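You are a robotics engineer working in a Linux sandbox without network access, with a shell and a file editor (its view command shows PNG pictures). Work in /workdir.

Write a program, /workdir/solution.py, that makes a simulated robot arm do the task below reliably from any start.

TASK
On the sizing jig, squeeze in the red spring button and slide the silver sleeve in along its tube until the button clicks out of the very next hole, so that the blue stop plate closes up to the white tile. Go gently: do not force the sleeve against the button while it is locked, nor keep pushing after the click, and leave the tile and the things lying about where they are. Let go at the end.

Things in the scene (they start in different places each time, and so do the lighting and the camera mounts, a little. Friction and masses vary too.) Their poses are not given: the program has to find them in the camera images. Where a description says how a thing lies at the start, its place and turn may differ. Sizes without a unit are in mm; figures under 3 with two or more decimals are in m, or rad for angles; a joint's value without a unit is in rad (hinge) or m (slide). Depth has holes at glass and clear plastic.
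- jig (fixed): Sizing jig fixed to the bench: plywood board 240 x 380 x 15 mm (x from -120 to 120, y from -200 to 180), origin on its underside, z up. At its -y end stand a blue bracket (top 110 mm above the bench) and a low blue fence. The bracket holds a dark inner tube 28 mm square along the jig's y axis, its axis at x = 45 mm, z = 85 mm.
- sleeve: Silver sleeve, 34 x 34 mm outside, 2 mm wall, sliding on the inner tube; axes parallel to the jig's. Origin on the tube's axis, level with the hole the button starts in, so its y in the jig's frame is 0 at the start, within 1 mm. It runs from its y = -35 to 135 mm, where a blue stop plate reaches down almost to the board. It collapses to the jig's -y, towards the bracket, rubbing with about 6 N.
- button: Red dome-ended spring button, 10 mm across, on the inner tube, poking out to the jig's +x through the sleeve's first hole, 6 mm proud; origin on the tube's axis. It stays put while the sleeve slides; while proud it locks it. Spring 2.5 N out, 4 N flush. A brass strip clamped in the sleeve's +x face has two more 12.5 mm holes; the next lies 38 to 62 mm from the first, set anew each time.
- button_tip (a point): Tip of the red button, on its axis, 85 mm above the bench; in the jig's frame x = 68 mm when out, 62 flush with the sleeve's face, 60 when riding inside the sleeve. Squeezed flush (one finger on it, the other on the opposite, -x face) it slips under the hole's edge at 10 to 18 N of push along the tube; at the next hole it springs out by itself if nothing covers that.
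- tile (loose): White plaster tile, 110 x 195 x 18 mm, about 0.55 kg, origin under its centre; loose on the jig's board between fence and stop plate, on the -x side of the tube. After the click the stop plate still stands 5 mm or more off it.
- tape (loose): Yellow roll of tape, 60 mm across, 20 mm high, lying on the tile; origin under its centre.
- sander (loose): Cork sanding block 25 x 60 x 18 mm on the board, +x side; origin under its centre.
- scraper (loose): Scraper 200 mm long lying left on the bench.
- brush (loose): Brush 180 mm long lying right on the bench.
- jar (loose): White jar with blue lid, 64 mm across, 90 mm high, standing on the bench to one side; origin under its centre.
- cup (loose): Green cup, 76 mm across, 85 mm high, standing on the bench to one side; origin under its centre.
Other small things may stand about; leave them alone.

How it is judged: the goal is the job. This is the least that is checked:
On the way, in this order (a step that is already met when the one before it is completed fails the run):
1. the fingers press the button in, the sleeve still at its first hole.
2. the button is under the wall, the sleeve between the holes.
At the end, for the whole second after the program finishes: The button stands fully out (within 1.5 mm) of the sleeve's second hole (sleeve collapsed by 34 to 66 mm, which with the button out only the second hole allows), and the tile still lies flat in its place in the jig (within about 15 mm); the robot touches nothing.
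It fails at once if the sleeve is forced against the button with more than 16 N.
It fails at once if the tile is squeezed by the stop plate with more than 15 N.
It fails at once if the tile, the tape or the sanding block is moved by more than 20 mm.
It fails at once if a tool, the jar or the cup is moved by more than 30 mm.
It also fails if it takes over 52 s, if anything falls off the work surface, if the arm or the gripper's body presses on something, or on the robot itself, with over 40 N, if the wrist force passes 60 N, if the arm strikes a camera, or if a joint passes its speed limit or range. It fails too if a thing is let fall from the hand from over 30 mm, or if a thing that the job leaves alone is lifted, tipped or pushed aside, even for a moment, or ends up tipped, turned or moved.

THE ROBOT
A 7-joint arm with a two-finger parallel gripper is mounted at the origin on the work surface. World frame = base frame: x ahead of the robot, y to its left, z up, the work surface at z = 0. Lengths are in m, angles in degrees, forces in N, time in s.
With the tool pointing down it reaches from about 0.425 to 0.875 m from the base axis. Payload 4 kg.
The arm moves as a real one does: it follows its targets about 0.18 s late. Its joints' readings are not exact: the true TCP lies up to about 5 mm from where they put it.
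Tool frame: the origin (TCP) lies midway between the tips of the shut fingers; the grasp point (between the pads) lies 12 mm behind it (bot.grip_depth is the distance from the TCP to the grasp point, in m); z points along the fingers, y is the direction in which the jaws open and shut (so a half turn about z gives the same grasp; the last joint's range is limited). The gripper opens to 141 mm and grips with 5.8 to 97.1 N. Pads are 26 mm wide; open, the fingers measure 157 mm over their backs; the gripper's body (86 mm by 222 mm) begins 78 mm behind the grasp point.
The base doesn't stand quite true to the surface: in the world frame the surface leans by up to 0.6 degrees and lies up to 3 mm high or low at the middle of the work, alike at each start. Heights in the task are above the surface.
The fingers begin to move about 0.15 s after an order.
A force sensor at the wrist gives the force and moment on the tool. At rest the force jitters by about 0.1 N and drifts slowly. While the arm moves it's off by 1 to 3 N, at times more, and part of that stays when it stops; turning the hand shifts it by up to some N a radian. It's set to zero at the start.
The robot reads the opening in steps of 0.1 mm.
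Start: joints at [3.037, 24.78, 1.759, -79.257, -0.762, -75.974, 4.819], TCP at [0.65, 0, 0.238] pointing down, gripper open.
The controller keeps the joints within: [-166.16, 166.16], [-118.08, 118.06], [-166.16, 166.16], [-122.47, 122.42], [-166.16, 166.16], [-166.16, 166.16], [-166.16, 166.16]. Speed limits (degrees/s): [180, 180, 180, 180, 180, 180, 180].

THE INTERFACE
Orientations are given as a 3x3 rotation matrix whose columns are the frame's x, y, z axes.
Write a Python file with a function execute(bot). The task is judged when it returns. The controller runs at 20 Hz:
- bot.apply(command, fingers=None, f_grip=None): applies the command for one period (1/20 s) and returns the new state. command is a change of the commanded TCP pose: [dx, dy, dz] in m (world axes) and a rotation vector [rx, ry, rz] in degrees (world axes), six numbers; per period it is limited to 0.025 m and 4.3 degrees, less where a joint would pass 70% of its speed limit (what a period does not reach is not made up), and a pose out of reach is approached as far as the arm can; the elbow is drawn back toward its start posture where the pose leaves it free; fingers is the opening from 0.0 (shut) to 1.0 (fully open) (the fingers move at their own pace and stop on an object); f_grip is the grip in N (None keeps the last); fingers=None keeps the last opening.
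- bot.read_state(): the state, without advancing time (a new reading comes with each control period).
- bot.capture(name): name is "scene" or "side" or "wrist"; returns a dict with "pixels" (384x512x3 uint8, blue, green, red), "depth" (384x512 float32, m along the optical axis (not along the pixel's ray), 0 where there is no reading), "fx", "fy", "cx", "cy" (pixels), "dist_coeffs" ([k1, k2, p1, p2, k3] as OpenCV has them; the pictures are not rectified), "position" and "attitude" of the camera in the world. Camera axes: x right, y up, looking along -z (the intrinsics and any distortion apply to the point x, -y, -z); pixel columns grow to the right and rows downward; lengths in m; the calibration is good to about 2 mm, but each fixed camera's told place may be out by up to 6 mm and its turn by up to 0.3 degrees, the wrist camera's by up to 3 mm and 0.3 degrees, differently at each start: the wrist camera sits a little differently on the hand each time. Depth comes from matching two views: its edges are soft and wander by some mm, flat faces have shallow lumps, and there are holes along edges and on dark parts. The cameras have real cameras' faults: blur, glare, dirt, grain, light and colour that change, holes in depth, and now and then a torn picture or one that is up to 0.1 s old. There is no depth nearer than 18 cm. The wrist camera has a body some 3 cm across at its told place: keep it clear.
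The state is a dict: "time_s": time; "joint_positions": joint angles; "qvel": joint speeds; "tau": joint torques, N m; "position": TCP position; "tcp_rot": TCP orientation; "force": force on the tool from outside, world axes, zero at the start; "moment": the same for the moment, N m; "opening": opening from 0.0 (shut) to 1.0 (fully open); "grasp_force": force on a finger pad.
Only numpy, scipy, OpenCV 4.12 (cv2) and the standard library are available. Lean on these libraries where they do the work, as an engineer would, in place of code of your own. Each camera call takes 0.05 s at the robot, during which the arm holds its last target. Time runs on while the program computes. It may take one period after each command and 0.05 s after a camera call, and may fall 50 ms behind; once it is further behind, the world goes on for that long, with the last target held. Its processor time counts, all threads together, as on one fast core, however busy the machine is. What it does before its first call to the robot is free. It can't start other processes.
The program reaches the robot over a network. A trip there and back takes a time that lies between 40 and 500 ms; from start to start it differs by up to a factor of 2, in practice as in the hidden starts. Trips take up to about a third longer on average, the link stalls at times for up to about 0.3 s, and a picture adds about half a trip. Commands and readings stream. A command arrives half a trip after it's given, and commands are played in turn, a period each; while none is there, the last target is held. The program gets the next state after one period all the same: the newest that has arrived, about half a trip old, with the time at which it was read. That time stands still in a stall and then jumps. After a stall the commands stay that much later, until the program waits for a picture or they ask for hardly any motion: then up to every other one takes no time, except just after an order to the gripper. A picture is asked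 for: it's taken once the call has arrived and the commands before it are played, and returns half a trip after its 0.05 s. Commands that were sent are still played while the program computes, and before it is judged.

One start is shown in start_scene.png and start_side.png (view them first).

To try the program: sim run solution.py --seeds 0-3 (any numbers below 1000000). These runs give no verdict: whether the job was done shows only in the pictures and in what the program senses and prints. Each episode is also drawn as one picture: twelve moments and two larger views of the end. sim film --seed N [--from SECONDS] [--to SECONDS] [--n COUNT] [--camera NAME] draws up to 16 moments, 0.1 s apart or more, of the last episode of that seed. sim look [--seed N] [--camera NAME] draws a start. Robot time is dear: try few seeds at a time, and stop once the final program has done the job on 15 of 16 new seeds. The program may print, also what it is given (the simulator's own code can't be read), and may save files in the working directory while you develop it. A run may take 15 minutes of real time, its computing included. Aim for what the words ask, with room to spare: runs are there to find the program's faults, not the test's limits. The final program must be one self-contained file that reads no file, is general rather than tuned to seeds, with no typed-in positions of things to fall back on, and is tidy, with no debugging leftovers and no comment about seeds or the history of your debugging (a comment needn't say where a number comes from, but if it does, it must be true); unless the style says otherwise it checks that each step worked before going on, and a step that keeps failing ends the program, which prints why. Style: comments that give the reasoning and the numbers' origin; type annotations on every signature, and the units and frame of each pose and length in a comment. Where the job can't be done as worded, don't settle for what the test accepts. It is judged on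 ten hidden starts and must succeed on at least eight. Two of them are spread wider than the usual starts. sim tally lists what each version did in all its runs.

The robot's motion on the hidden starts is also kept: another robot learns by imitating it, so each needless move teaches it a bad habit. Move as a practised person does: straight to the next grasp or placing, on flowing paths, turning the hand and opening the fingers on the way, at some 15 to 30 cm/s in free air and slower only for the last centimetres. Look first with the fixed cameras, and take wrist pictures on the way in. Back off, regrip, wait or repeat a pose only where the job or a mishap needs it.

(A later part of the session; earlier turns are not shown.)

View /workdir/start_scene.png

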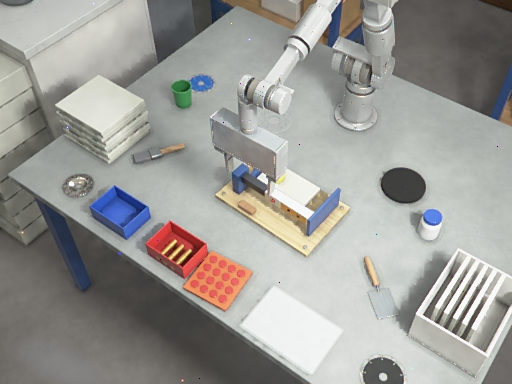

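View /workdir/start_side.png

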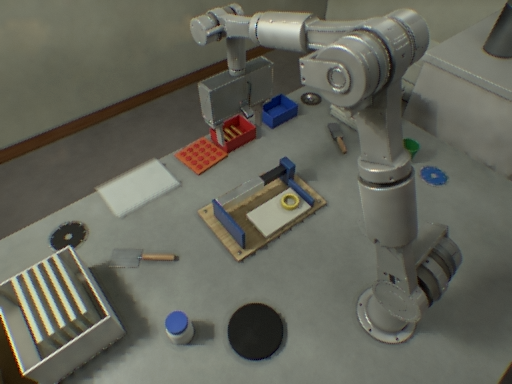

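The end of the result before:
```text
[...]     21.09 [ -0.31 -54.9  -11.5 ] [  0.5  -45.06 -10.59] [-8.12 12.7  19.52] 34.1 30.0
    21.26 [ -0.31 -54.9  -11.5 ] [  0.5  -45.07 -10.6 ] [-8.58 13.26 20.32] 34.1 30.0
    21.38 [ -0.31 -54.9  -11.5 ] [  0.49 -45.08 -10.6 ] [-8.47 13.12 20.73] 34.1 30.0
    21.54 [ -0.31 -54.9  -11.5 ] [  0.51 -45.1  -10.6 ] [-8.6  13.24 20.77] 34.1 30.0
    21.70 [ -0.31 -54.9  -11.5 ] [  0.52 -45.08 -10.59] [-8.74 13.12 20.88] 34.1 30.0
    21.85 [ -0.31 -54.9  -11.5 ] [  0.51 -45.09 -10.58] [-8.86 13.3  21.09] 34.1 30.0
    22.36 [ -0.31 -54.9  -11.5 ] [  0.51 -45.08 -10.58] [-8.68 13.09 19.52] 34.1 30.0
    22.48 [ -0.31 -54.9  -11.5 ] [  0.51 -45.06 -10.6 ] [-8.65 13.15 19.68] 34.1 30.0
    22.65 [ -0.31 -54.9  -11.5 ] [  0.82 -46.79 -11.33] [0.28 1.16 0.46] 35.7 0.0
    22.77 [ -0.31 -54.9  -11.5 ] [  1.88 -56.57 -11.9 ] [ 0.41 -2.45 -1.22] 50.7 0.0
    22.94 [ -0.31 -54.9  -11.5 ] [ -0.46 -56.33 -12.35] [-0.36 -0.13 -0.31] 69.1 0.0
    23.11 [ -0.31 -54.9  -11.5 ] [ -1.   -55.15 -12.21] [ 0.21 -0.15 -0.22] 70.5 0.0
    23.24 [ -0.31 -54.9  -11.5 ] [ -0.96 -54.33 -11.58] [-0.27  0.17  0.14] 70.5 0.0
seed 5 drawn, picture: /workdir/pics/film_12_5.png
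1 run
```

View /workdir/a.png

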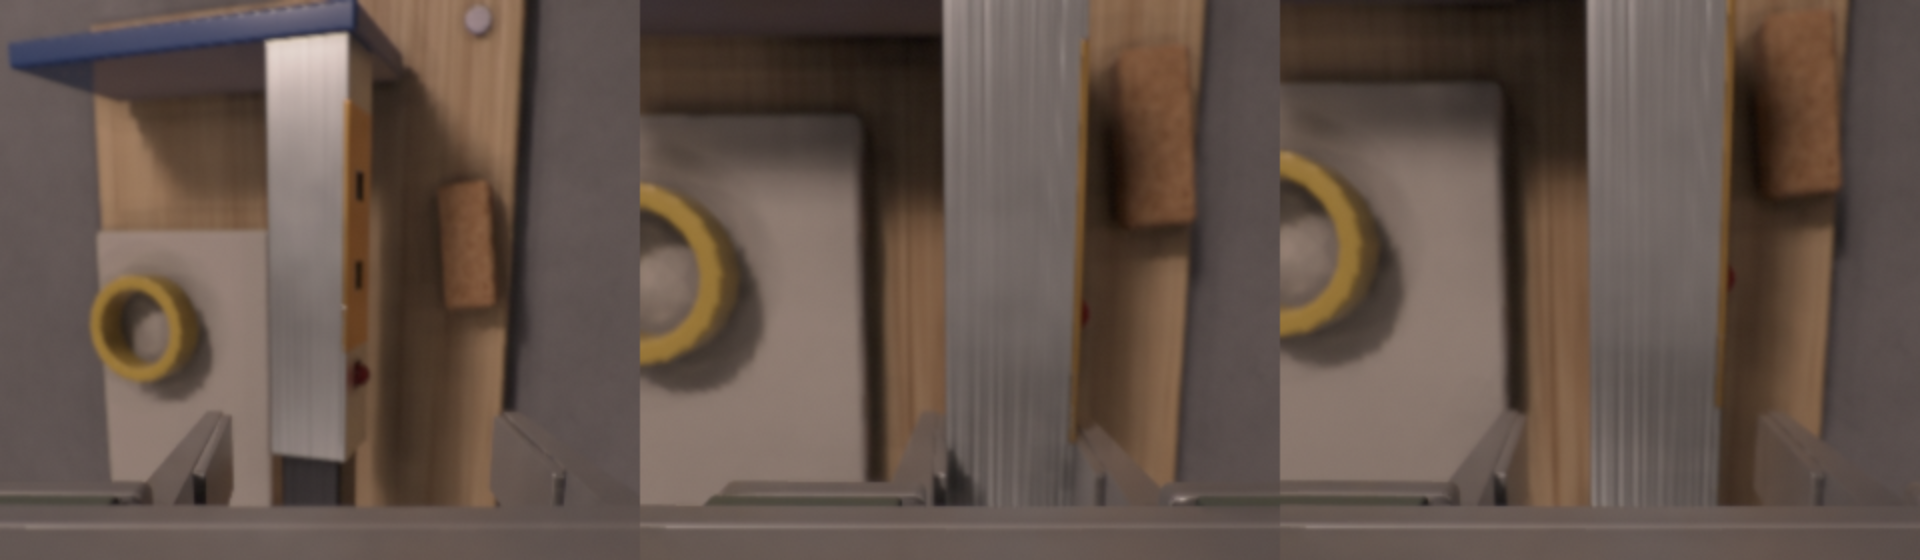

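```bash
cd /workdir; cat > solution.py <<'E'
"""Shorten the sizing jig by one hole.

The fixed cameras find the jig roughly. One wrist picture on the way in gives the sleeve's
axis, the button and the distance to the next hole. One pinch then both presses the button
and holds the sleeve; the hand slides it to that hole, checks the click and lets go.

Lengths are in m, forces in N, times in s, angles in degrees unless marked otherwise.
The "sleeve frame" has the jig's axes (x out of the button, y towards the stop plate, z up)
and its origin on the tube's axis, level with the button. It stays put as the sleeve slides.
"""
from __future__ import annotations

from dataclasses import dataclass
from typing import Any

import cv2
import numpy as np
from scipy import ndimage, stats
from scipy.spatial.transform import Rotation

cv2.setNumThreads(1)  # all threads' time counts, so more of them gain nothing

Shot = dict[str, Any]  # what bot.capture returns

# Robot, from its description.
DT = 0.05
FULL_OPENING = 0.141
START_TCP = np.array([0.65, 0.0, 0.238])  # world; the commanded pose starts here, tool down
TURN_RATE = 82.0  # degrees/s, just under the limit of 4.3 a period
FREE_SPEED = 0.22  # m/s

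# Jig, from the task.
AXIS_HEIGHT = 0.085  # tube's axis above the bench
HALF_SLEEVE = 0.017
HOLE = 0.0125
PITCH_RANGE = (0.036, 0.064)  # first to second hole, 38 to 62 mm, with 2 mm of slack
STRIP_GAP = 0.037  # second to third hole, measured in wrist pictures

# Tool axes in the sleeve frame: pointing down, jaws across the tube, and the camera (on the
# tool's +x) on the stop plate's side, where it sees the holes and later the button.
HAND = Rotation.from_matrix([[0, 1, 0], [1, 0, 0], [0, 0, -1]])
# Leaning 20 degrees with the TCP here (sleeve frame) shows the holes some 5 pixels high.
LOOK_TCP = np.array([0.045, 0.0, 0.085])
LOOK_LEAN = Rotation.from_euler("y", 20, degrees=True)
CLEAR_OPENING = 0.076  # passes the button's tip by 15 mm
GRIP = 40.0  # carries the 18 N push with a pad friction as low as 0.25

# The arm yields along the tube at about 1.2 N/mm (measured), so the push is set by how far
# the command leads the hand. It fails at 16 N on the button, i.e. 22 N with the rubbing.
PUSH_CAP = 20.5  # the button is said to slip under by 18 N
PUSH_GAIN = 0.0007  # m/s per N left to the cap; slow enough for a reading 0.6 s late
UNDER_WALL = 0.008  # travel at which the hole's edge (6.25 mm) is past the button's tip
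SLIDE_SPEED = 0.022  # m/s
CREEP_SPEED = 0.003  # m/s; even 1 s of delay then adds only some 3 N at the lock
RUBBING = 6.0  # nominal; replaced by what is felt during the slide
# m/s per N by which the hand gives way across the tube (x, z), where the arm is stiffer.
GIVE = np.array([0.0003, 0.0, 0.0002])

# Plan-view grid for the rough search, over the arm's reach (world).
CELL = 0.007
GRID_CORNER = np.array([0.25, -0.45])
GRID_SHAPE = (100, 128)


class Failure(Exception):
    """A step did not work; the text says why."""


@dataclass
class Frame:
    """The sleeve frame: origin (m) and axes in the world."""

    origin: np.ndarray
    turn: Rotation

    def to_world(self, points: np.ndarray) -> np.ndarray:
        """Sleeve-frame points (m) in the world."""
        return self.origin + points @ self.turn.as_matrix().T

    def to_local(self, points: np.ndarray) -> np.ndarray:
        """World points (m) in the sleeve frame."""
        return (points - self.origin) @ self.turn.as_matrix()


# ---------------------------------------------------------------------------- seeing


def camera_matrix(shot: Shot) -> np.ndarray:
    """OpenCV's intrinsic matrix (pixels)."""
    return np.array([[shot["fx"], 0, shot["cx"]], [0, shot["fy"], shot["cy"]], [0, 0, 1.0]])


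def point_cloud(shot: Shot) -> np.ndarray:
    """World points (m) of all pixels that have depth."""
    rows, cols = np.nonzero(shot["depth"] > 0)
    if not len(rows):
        raise Failure("a picture has no depth")
    pixels = np.c_[cols, rows].astype(np.float32)[:, None]
    rays = cv2.undistortPoints(pixels, camera_matrix(shot), np.asarray(shot["dist_coeffs"]))[:, 0]
    points = np.c_[rays[:, 0], -rays[:, 1], -np.ones(len(rays))] * shot["depth"][rows, cols, None]
    return points @ np.asarray(shot["attitude"]).T + shot["position"]


def log_plan_view(shot: Shot, frame: Frame, xs: np.ndarray, ys: np.ndarray) -> np.ndarray:
    """The picture resampled on the plane z = 0 at columns xs, rows ys (m, sleeve frame).

    The button and the holes' centres lie in that plane, so they appear at their true places.
    Log colours make differences independent of the light's strength and tint.
    """
    x, y = np.meshgrid(xs, ys)
    world = frame.to_world(np.c_[x.ravel(), y.ravel(), np.zeros(x.size)])
    optical = (world - shot["position"]) @ np.asarray(shot["attitude"]) * [1, -1, -1]
    pixels, _ = cv2.projectPoints(optical, np.zeros(3), np.zeros(3), camera_matrix(shot),
                                  np.asarray(shot["dist_coeffs"]))
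    view = cv2.remap(shot["pixels"].astype(np.float32),
                     pixels.reshape(*x.shape, 2).astype(np.float32), None, cv2.INTER_LINEAR,
                     borderMode=cv2.BORDER_REPLICATE)
    return np.log(view + 10.0)  # the offset tames the grain in dark parts


def redness(view: np.ndarray) -> np.ndarray:
    """Of a log view: high on red, about zero on grey and plywood, negative on brass."""
    return view[..., 2] - 2 * view[..., 1] + view[..., 0]


def jig_templates() -> list[tuple[float, np.ndarray]]:
    """Per yaw (degrees), a plan-view kernel: tube and stop plate high, the board round them low.

    The stop plate's length is read off the depth pictures. Beyond 60 degrees the last joint
    could not bring the camera to the stop plate's side.
    """
    reach = np.arange(-32, 33) * CELL
    world_x, world_y = np.meshgrid(reach, reach, indexing="ij")
    templates = []
    for yaw in range(-60, 61, 3):
        cos, sin = np.cos(np.radians(yaw)), np.sin(np.radians(yaw))
        x, y = cos * world_x + sin * world_y, cos * world_y - sin * world_x  # sleeve frame
        tube = (abs(x) < HALF_SLEEVE) & (y > -0.17) & (y < 0.145)
        plate = (abs(y - 0.14) < 0.008) & (x > -0.14) & (x < 0.02)
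        high = tube | plate
        low = (x > -0.165) & (x < 0.075) & (y > -0.2) & (y < 0.18) & ~high
        templates.append((yaw, (high / high.sum() - 0.5 * low / low.sum()).astype(np.float32)))
    return templates


def find_jig(shots: list[Shot], templates: list[tuple[float, np.ndarray]]) -> Frame:
    """The sleeve frame to about 10 mm and 3 degrees, from the fixed cameras' depth."""
    low, high = np.zeros(GRID_SHAPE, bool), np.zeros(GRID_SHAPE, bool)
    for shot in shots:
        points = point_cloud(shot)
        cells = np.floor((points[:, :2] - GRID_CORNER) / CELL).astype(int)
        inside = ((cells >= 0) & (cells < GRID_SHAPE)).all(axis=1)
        cells, z = cells[inside], points[inside, 2]
        z = z - np.median(z[abs(z) < 0.03])  # height above the bench as this camera sees it
        low[tuple(cells[z < 0.05].T)] = True
        high[tuple(cells[abs(z - AXIS_HEIGHT - HALF_SLEEVE) < 0.025].T)] = True
    evidence = np.where(high, 1.0, -1.0 * low).astype(np.float32)
    matches = []
    for yaw, kernel in templates:
        scores = cv2.filter2D(evidence, -1, kernel, borderType=cv2.BORDER_CONSTANT)
        matches.append((scores.max(), yaw, np.unravel_index(scores.argmax(), GRID_SHAPE)))
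    score, yaw, cell = max(matches)
    if score < 0.85:  # a perfect match scores 1.5, the bare bench under 0.5
        raise Failure("the fixed cameras do not show the jig")
    place = GRID_CORNER + (np.array(cell) + 0.5) * CELL
    return Frame(np.r_[place, AXIS_HEIGHT], Rotation.from_euler("z", yaw, degrees=True))


def fit_axis(shot: Shot, frame: Frame) -> Frame:
    """Correct the frame's x, z and yaw from the sleeve's top face in the wrist depth."""
    points = point_cloud(shot)
    for _ in range(2):  # the second pass slices square to the sleeve
        x, y, z = frame.to_local(points).T
        near = (abs(x) < 0.045) & (y > -0.02) & (y < 0.11) & (abs(z - HALF_SLEEVE) < 0.015)
        if near.sum() < 1000:
            raise Failure("the wrist camera does not show the sleeve")
        x, y, z = x[near], y[near], z[near]
        top = np.median(z)
        middles = []  # (y, x) of the top face's middle in each 5 mm slice
        for level in np.arange(-0.0175, 0.11, 0.005):
            across = x[(abs(y - level) < 0.0025) & (abs(z - top) < 0.004)]
            if len(across) > 50:
                left, right = np.percentile(across, [3, 97])
                if abs(right - left - 0.94 * 2 * HALF_SLEEVE) < 0.003:  # not eaten by a hole
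                    middles.append((level, (left + right) / 2))
        if len(middles) < 10:
            raise Failure("too little of the sleeve's top has depth")
        levels, centres = np.array(middles).T
        slope = stats.theilslopes(centres, levels)[0]
        offset = np.median(centres - slope * levels)
        frame = Frame(frame.to_world(np.array([offset, 0.0, top - HALF_SLEEVE])),
                      frame.turn * Rotation.from_euler("z", -np.arctan(slope)))
    return frame


def find_button_and_hole(shot: Shot, frame: Frame) -> tuple[Frame, float]:
    """The frame moved along the tube to the button, and the next hole's y in it (m)."""
    step = 0.00025  # m per sample
    xs, ys = np.arange(0.012, 0.024, step), np.arange(-0.04, 0.15, step)
    view = log_plan_view(shot, frame, xs, ys)

    red = ndimage.gaussian_filter(redness(view), 0.002 / step)[ys < 0.03]
    red -= np.median(red)
    if red.max() < 0.15:  # the button gives 0.3 to 0.7
        raise Failure("the button is not to be seen")
    along = ys[:len(red)]
    weight = np.clip(red - red.max() / 2, 0, None).sum(axis=1)
    weight *= abs(along - along[red.max(axis=1).argmax()]) < 0.008
    button = float(np.average(along, weights=weight))

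    # A hole is darker than the 5 mm of brass on either side of it. Matching both holes of
    # the strip at once still works where glare washes one out.
    bright = ndimage.gaussian_filter1d(view[..., 1:].mean(axis=2), 0.0008 / step, axis=1)
    inner = ndimage.uniform_filter1d(bright, int(HOLE / step) | 1, axis=0)
    brass = ndimage.uniform_filter1d(bright, int(0.005 / step) | 1, axis=0)
    shift = round((HOLE / 2 + 0.003) / step)
    dark = (np.roll(brass, shift, axis=0) + np.roll(brass, -shift, axis=0)) / 2 - inner
    pair = (dark + np.roll(dark, -round(STRIP_GAP / step), axis=0)) / 2
    possible = (ys - button > PITCH_RANGE[0]) & (ys - button < PITCH_RANGE[1])
    scores = pair[possible][:, abs(xs - HALF_SLEEVE) < 0.003].max(axis=1)
    pitches = ys[possible] - button
    pitch = float(pitches[scores.argmax()])
    rival = scores[abs(pitches - pitch) > 0.008].max()
    if scores.max() < max(0.07, 2 * rival):  # holes give 0.1 (in glare) to 0.5
        raise Failure("the next hole is not to be seen")
    return Frame(frame.to_world(np.array([0.0, button, 0.0])), frame.turn), pitch


def button_shows(shot: Shot, frame: Frame) -> bool:
    """Whether the button's tip shows beside the sleeve, seen from the grip.

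    From there the sleeve's top edge hides the first 3 mm or more of the button's 6.
    """
    step = 0.0005  # m per sample
    xs, ys = np.arange(0.016, 0.028, step), np.arange(-0.02, 0.02, step)
    red = ndimage.gaussian_filter(redness(log_plan_view(shot, frame, xs, ys)),
                                  (0.002 / step, 0.0005 / step)).max(axis=1)
    return bool(red[abs(ys) < 0.005].max() - red[abs(ys) > 0.009].max() > 0.1)


# ---------------------------------------------------------------------------- moving


class Arm:
    """Keeps the commanded TCP pose (world, m), since the robot takes only changes of it."""

    def __init__(self, bot: Any) -> None:
        self.bot = bot
        self.state = bot.read_state()
        self.target = START_TCP.copy()
        self.turn = Rotation.from_euler("x", 180, degrees=True)

    @property
    def opening(self) -> float:
        """Gap between the pads (m)."""
        return self.state["opening"] * FULL_OPENING

    def step(self, target: np.ndarray, turn: Rotation | None = None,
             opening: float | None = None) -> None:
        """One period towards a TCP pose (world, m), with a new gap (m) if one is given."""
        turn = self.turn if turn is None else turn
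        change = np.r_[target - self.target, (turn * self.turn.inv()).as_rotvec(degrees=True)]
        if opening is None:
            self.state = self.bot.apply(change)
        else:
            self.state = self.bot.apply(change, fingers=opening / FULL_OPENING, f_grip=GRIP)
        self.target, self.turn = target, turn

    def hold(self, seconds: float, opening: float | None = None) -> None:
        """Keep the pose, first ordering a new gap (m) if one is given."""
        for i in range(round(seconds / DT)):
            self.step(self.target, opening=opening if i == 0 else None)

    def glide(self, goal: np.ndarray, turn: Rotation, via: np.ndarray | None = None,
              opening: float | None = None, braking: float = 0.25) -> None:
        """Move to a TCP pose (world, m) on a curve bent towards via, braking for so many s."""
        start, start_turn = self.target, self.turn
        via = (start + goal) / 2 if via is None else via
        swing = (turn * start_turn.inv()).as_rotvec(degrees=True)
        length = np.linalg.norm(via - start) + np.linalg.norm(goal - via)
        run_up = 0.25  # s
        duration = (max(length / FREE_SPEED, np.linalg.norm(swing) / TURN_RATE)
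                    + (run_up + braking) / 2)
        times = (np.arange(np.ceil(duration / DT)) + 0.5) * DT
        speeds = np.minimum(1.0, np.minimum(times / run_up, times[::-1] / braking))
        for i, u in enumerate(np.cumsum(speeds) / speeds.sum()):
            self.step((1 - u) ** 2 * start + 2 * u * (1 - u) * via + u ** 2 * goal,
                      Rotation.from_rotvec(u * swing, degrees=True) * start_turn,
                      opening if i == 0 else None)


class Grip:
    """The hand on the sleeve. Travel (m) and push (N) count along the sleeve frame's -y."""

    def __init__(self, arm: Arm, frame: Frame, force_zero: np.ndarray) -> None:
        """force_zero is the wrist's reading (world, N) just before the pads touched."""
        self.arm, self.frame, self.force_zero = arm, frame, force_zero
        self.start = frame.to_local(arm.state["position"])[1]
        self.speed = 0.0  # m/s, as commanded
        self.rubbing = RUBBING
        self.history: list[tuple[float, float, float]] = []  # time, travel, push

    @property
    def force(self) -> np.ndarray:
        """Force on the hand (sleeve frame, N)."""
        return self.frame.turn.inv().apply(self.arm.state["force"] - self.force_zero)

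    @property
    def travel(self) -> float:
        """How far the hand has moved the sleeve (m)."""
        return self.start - self.frame.to_local(self.arm.state["position"])[1]

    @property
    def commanded(self) -> float:
        """How far the command has moved (m); the sleeve always trails it."""
        return self.start - self.frame.to_local(self.arm.target)[1]

    def advance(self, speed: float) -> None:
        """One period along the tube (m/s), giving way to side loads."""
        self.speed = min(speed, self.speed + 0.004)  # speed up at 8 cm/s^2, slow down at once
        velocity = GIVE * np.clip(self.force, -15.0, 15.0) + [0.0, -self.speed, 0.0]
        self.arm.step(self.arm.target + self.frame.turn.apply(velocity) * DT)
        self.history.append((self.arm.state["time_s"], self.travel, self.force[1]))

    def stalled(self) -> bool:
        """Whether the sleeve has stood for 0.2 s though pushed 3 N harder than it rubs."""
        now, travel, push = self.history[-1]
        earlier = [past for when, past, _ in self.history if when < now - 0.2]
        return bool(earlier) and travel - earlier[-1] < 0.0003 and push > self.rubbing + 3.0

    def relax(self) -> None:
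        """Take the command's lead back: the push ends and the hand won't spring on release."""
        lead = max(self.commanded - self.travel - 0.001, 0.0)  # the reading is about 1 mm late
        periods = 4
        for _ in range(periods):
            self.arm.step(self.arm.target + self.frame.turn.apply([0.0, lead / periods, 0.0]))
        self.speed = 0.0


# ---------------------------------------------------------------------------- the job


def locate(bot: Any, templates: list[tuple[float, np.ndarray]]) -> Frame:
    """The rough sleeve frame. Both cameras are used, as the arm hides parts from each."""
    for _ in range(3):
        try:
            return find_jig([bot.capture("side"), bot.capture("scene")], templates)
        except Failure as failure:
            reason = failure
    raise reason


def survey(arm: Arm, rough: Frame) -> tuple[Frame, float]:
    """Go in as far as the look pose; return the exact sleeve frame and the hole pitch (m)."""
    for attempt in range(4):
        # Glare and depth holes depend on the viewpoint, so a retry looks from further out.
        tcp = rough.to_world(LOOK_TCP + [0.02 * attempt, 0.0, 0.0])
        arm.glide(tcp, rough.turn * LOOK_LEAN * HAND, opening=CLEAR_OPENING)
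        arm.hold(0.2)  # the arm's lag; a picture taken sooner is blurred
        shot = arm.bot.capture("wrist")
        try:
            return find_button_and_hole(shot, fit_axis(shot, rough))
        except Failure as failure:
            reason = failure
    raise reason


def pinch(arm: Arm, frame: Frame) -> Grip:
    """Come down astride the sleeve and squeeze the button flush."""
    # TCP in the sleeve frame: pads level with the button, and 2 mm to its +y, the way it
    # moves under the pad until it is beneath the wall.
    tcp = np.array([0.0, 0.002, -arm.bot.grip_depth])
    # Bending the path to above the sleeve brings the fingers down straight for the last part.
    arm.glide(frame.to_world(tcp), frame.turn * HAND,
              via=frame.to_world(tcp + [0.0, 0.0, 0.08]), braking=0.55)
    arm.hold(0.15)  # with the fingers' own delay, the arm has arrived when they touch
    for _ in range(2):
        arm.hold(DT, opening=0.0)
        free, flush = [arm.state["force"]], 0
        for _ in range(round(2.5 / DT)):
            arm.hold(DT)
            if arm.opening > 0.05:  # not touching yet
                free.append(arm.state["force"])
            # With the button out the gap would be 40 mm; flush it is the sleeve's 34.
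            pressed = abs(arm.opening - 2 * HALF_SLEEVE) < 0.0008
            flush = flush + 1 if pressed and arm.state["grasp_force"] > GRIP / 2 else 0
            if flush == 2:
                break
        miss = frame.to_local(arm.state["position"]) - tcp
        if flush == 2 and abs(miss[1:]).max() < 0.007:  # the pad reaches 13 mm either way
            return Grip(arm, frame, np.median(free[-4:], axis=0))
        reason = f"gap {arm.opening * 1e3:.1f} mm, hand {np.linalg.norm(miss) * 1e3:.0f} mm off"
        arm.hold(1.0, opening=CLEAR_OPENING)
        arm.glide(arm.target + frame.to_world(tcp) - arm.state["position"], arm.turn)
    raise Failure(f"the button was not squeezed flush ({reason})")


def unlock(grip: Grip) -> None:
    """Build up the push, ever slower towards the cap, until the button is under the wall."""
    for _ in range(round(9.0 / DT)):
        grip.advance(PUSH_GAIN * (PUSH_CAP - grip.force[1]))
        if grip.travel > UNDER_WALL:
            return
    grip.relax()
    raise Failure("the button does not slip under the wall at a gentle push")


def slide(grip: Grip, pitch: float, stop: float) -> bool:
    """Slide towards the hole at pitch (m), until travel stop (m) or until the sleeve stalls.

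    Returns whether it stalled. The sleeve trails the command, so it is safe at any link
    delay to move briskly until the command is at the hole, and to creep from there.
    """
    for _ in range(round(14.0 / DT)):
        braking = 5.0 * (pitch - grip.commanded)  # m/s; eases off over the last 4 mm
        grip.advance(float(np.clip(braking, CREEP_SPEED, SLIDE_SPEED)))
        # Between the holes only the rubbing is felt.
        pushes = [push for _, travel, push in grip.history if 0.012 < travel < pitch - 0.008]
        if len(pushes) >= 5:
            grip.rubbing = float(np.median(pushes))
        stalled = grip.stalled()
        if stalled or grip.travel > stop:
            grip.relax()
            return stalled
        if grip.force[1] > PUSH_CAP:
            break
    grip.relax()
    raise Failure(f"the sleeve does not run freely, {grip.travel * 1e3:.0f} mm along")


def click_in(grip: Grip, pitch: float) -> None:
    """Bring the second hole over the button, and make sure that it has sprung out."""
    # The button is fully out within 1.25 mm of the hole's centre; commands still on their
    # way when the reading comes carry the sleeve about 1 mm further.
    locked = slide(grip, pitch, stop=pitch - 0.0006)
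    if button_shows(grip.arm.bot.capture("wrist"), grip.frame):
        return
    if not locked or abs(grip.travel - pitch) > 0.003:
        # No proof by eye, so feel for the lock, which holds only with the button out.
        grip.arm.hold(DT)
        locked = slide(grip, pitch, stop=PITCH_RANGE[1] + 0.001)
    if not locked or grip.travel < PITCH_RANGE[0]:
        raise Failure(f"the button did not click out, {grip.travel * 1e3:.0f} mm along")


def let_go(arm: Arm) -> None:
    """Open the fingers and lift them clear of the jig."""
    arm.hold(0.25, opening=CLEAR_OPENING)  # the pads are off the sleeve before the arm rises
    arm.glide(arm.target + [0.0, 0.0, 0.07], arm.turn)
    for _ in range(round(2.0 / DT)):
        if arm.opening > 0.06 and arm.target[2] - arm.state["position"][2] < 0.015:
            return
        arm.hold(DT)
    raise Failure("the hand did not come clear")


def execute(bot: Any) -> None:
    """Do the job, or stop and print why not."""
    templates = jig_templates()  # before the first call to the robot, where time is free
    arm = Arm(bot)
    try:
        frame, pitch = survey(arm, locate(bot, templates))
        try:
            grip = pinch(arm, frame)
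            unlock(grip)
            click_in(grip, pitch)
        finally:
            let_go(arm)
    except Failure as failure:
        print(f"Stopped: {failure}.")
    else:
        print(f"Done: the button is out of the next hole, {pitch * 1e3:.1f} mm along.")
E
cat > tail.py <<'E'

import pickle,os
_ex=execute
class Px:
    def __init__(s,b): s.b=b; s.log=[]; s.shots=[]; s.p=START_TCP.copy(); s.grip_depth=b.grip_depth
    def read_state(s): return s.b.read_state()
    def capture(s,n): c=s.b.capture(n); s.shots.append((n,c,len(s.log))); return c
    def apply(s,c,**k): r=s.b.apply(c,**k); s.p=s.p+c[:3]; s.log.append(dict(r,cmd=s.p,k=k)); return r
_ci=click_in; G={}
def click_in(g,p): G.update(o=g.frame.origin,J=g.frame.turn.as_matrix(),p=p,f0=g.force_zero,start=g.start,h=g.history,n=len(g.arm.bot.log)); _ci(g,p); G['rub']=g.rubbing
def execute(bot):
    b=Px(bot); G.clear(); _ex(b)
    k=len([f for f in os.listdir('d') if f.startswith('r')])
    pickle.dump(dict(G,log=b.log,shots=b.shots),open('d/r%d.pk'%k,'wb')); print('saved',k)
E
cat > an.py <<'E'
import pickle,sys,cv2,numpy as np
from solution import *
a,b=int(sys.argv[1]),int(sys.argv[2]); tiles=[]
for k in range(a,b+1):
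    d=pickle.load(open(f'd/r{k}.pk','rb'))
    if 'o' not in d: print(k,'nofit'); continue
    o,J,L=d['o'],d['J'],d['log']; fr=Frame(o,Rotation.from_matrix(J))
    t=np.array([l['time_s'] for l in L]); P=(np.array([l['position'] for l in L])-o)@J*1e3; C=(np.array([l['cmd'] for l in L])-o)@J*1e3
    F=(np.array([l['force'] for l in L])-d['f0'])@J; op=np.array([l['opening'] for l in L])*141; tr=d['start']*1e3-P[:,1]; g=op<35; p=d['p']*1e3
    ws=[s for s in d['shots'] if s[0]=='wrist']; i0=np.argmax(g); i1=np.nonzero(g)[0][-1]
    xs,ys=np.arange(0.016,0.028,.0005),np.arange(-.02,.02,.0005); red=ndimage.gaussian_filter(redness(log_plan_view(ws[-1][1],fr,xs,ys)),(4,1)).max(1)
    print(k,'yaw %.0f xy %s pitch %.1f end-p %.2f hump %.1f rub %.1f endF %.1f |Fx| %.1f |Fz| %.1f gap %.1f at %s red %.2f nshots %d tgrip %.1f T %.1f preF %.1f'%(np.degrees(np.arctan2(J[1,0],J[0,0])),o[:2].round(2),p,tr[i1-2]-p,F[g&(tr<10),1].max(),d.get('rub',0),F[g&(tr>p-2),1].max(),abs(F[g,0]).max(),abs(F[g,2]).max(),op[i0+5],P[i0+2].round(1),red[abs(ys)<.005].max()-red[abs(ys)>.009].max(),len(d['shots']),t[i0],t[-1],np.linalg.norm(F[:i0-4],axis=1).max()))
    im=np.full((240,480,3),255,np.uint8)
    for v in range(-10,25,5): cv2.line(im,(0,160-v*6),(480,160-v*6),(220,220,220) if v else (0,0,0))
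    for y,c in((F[:,0],(0,0,255)),(F[:,1],(0,150,0)),(F[:,2],(255,0,0)),(np.clip(tr-p,-13,30)*1,(0,0,0))):
        cv2.polylines(im,[np.c_[(t-t[i0]+1)*45,160-y*6].astype(np.int32)],False,c)
    cv2.putText(im,str(k),(5,15),0,.5,(0,0,0))
    tiles.append(np.hstack([im,ws[0][1]['pixels'][:240,190:330],ws[-1][1]['pixels'][:240,230:350]]))
    if len(sys.argv)>3:
        np.set_printoptions(precision=1,suppress=True)
        for i in range(0,len(t),2): print('%.2f'%t[i],C[i],P[i],F[i],'%.1f %.2f'%(op[i],tr[i]-p))
if len(tiles)%2: tiles.append(tiles[0]*0)
cv2.imwrite('a.png',np.vstack([np.hstack(tiles[i:i+2]) for i in range(0,len(tiles),2)]))
E
cat solution.py tail.py > test.py; sim run test.py --seeds 6-9; python3 an.py 0 3
```

View /workdir/a.png

```text
seed 6: ran (13.32 s, 0.42 s of it while the program computed)
  peaks (forces smoothed over 0.04 s; joint_speed as a share of its limit): {'wrist_N': 13.07, 'joint_speed': 0.42}
  printed:
    Done: the button is out of the next hole, 50.6 mm along.
    saved 1
seed 7: ran (14.52 s, 0.37 s of it while the program computed)
  peaks (forces smoothed over 0.04 s; joint_speed as a share of its limit): {'wrist_N': 19.39, 'joint_speed': 0.36}
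  printed:
    Done: the button is out of the next hole, 53.9 mm along.
    saved 3
seed 8: ran (14.16 s, 0.35 s of it while the program computed)
  peaks (forces smoothed over 0.04 s; joint_speed as a share of its limit): {'wrist_N': 21.53, 'joint_speed': 0.36}
  printed:
    Done: the button is out of the next hole, 41.0 mm along.
    saved 2
seed 9: ran (12.84 s, 0.4 s of it while the program computed)
  peaks (forces smoothed over 0.04 s; joint_speed as a share of its limit): {'wrist_N': 14.76, 'joint_speed': 0.46}
  printed:
    Done: the button is out of the next hole, 43.0 mm along.
    saved 0
seed 6 drawn, picture: /workdir/pics/film_16_6.png
seed 7 drawn, picture: /workdir/pics/film_16_7.png
seed 8 drawn, picture: /workdir/pics/film_16_8.png
seed 9 drawn, picture: /workdir/pics/film_16_9.png
4 run
0 yaw 13 xy [ 0.55 -0.08] pitch 43.0 end-p 1.06 hump 13.3 rub 7.8 endF 6.4 |Fx| 6.8 |Fz| 8.1 gap 34.1 at [ -1.1   3.1 -11.1] red 0.30 nshots 4 tgrip 5.0 T 11.3 preF 2.0
1 yaw -6 xy [0.55 0.07] pitch 50.6 end-p 0.56 hump 13.7 rub 7.8 endF 6.5 |Fx| 7.0 |Fz| 8.5 gap 34.1 at [ -1.1   2.  -10.8] red 0.34 nshots 4 tgrip 4.8 T 11.8 preF 2.7
2 yaw 13 xy [0.63 0.2 ] pitch 41.0 end-p 1.23 hump 12.5 rub 7.6 endF 6.7 |Fx| 13.0 |Fz| 17.5 gap 34.1 at [  0.6   2.4 -11.1] red 0.48 nshots 4 tgrip 5.6 T 12.6 preF 2.7
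3 yaw -13 xy [0.61 0.16] pitch 53.9 end-p 1.09 hump 12.2 rub 7.3 endF 6.3 |Fx| 11.0 |Fz| 15.6 gap 34.1 at [  0.4   1.9 -10.9] red 0.37 nshots 4 tgrip 5.1 T 12.9 preF 2.6
```

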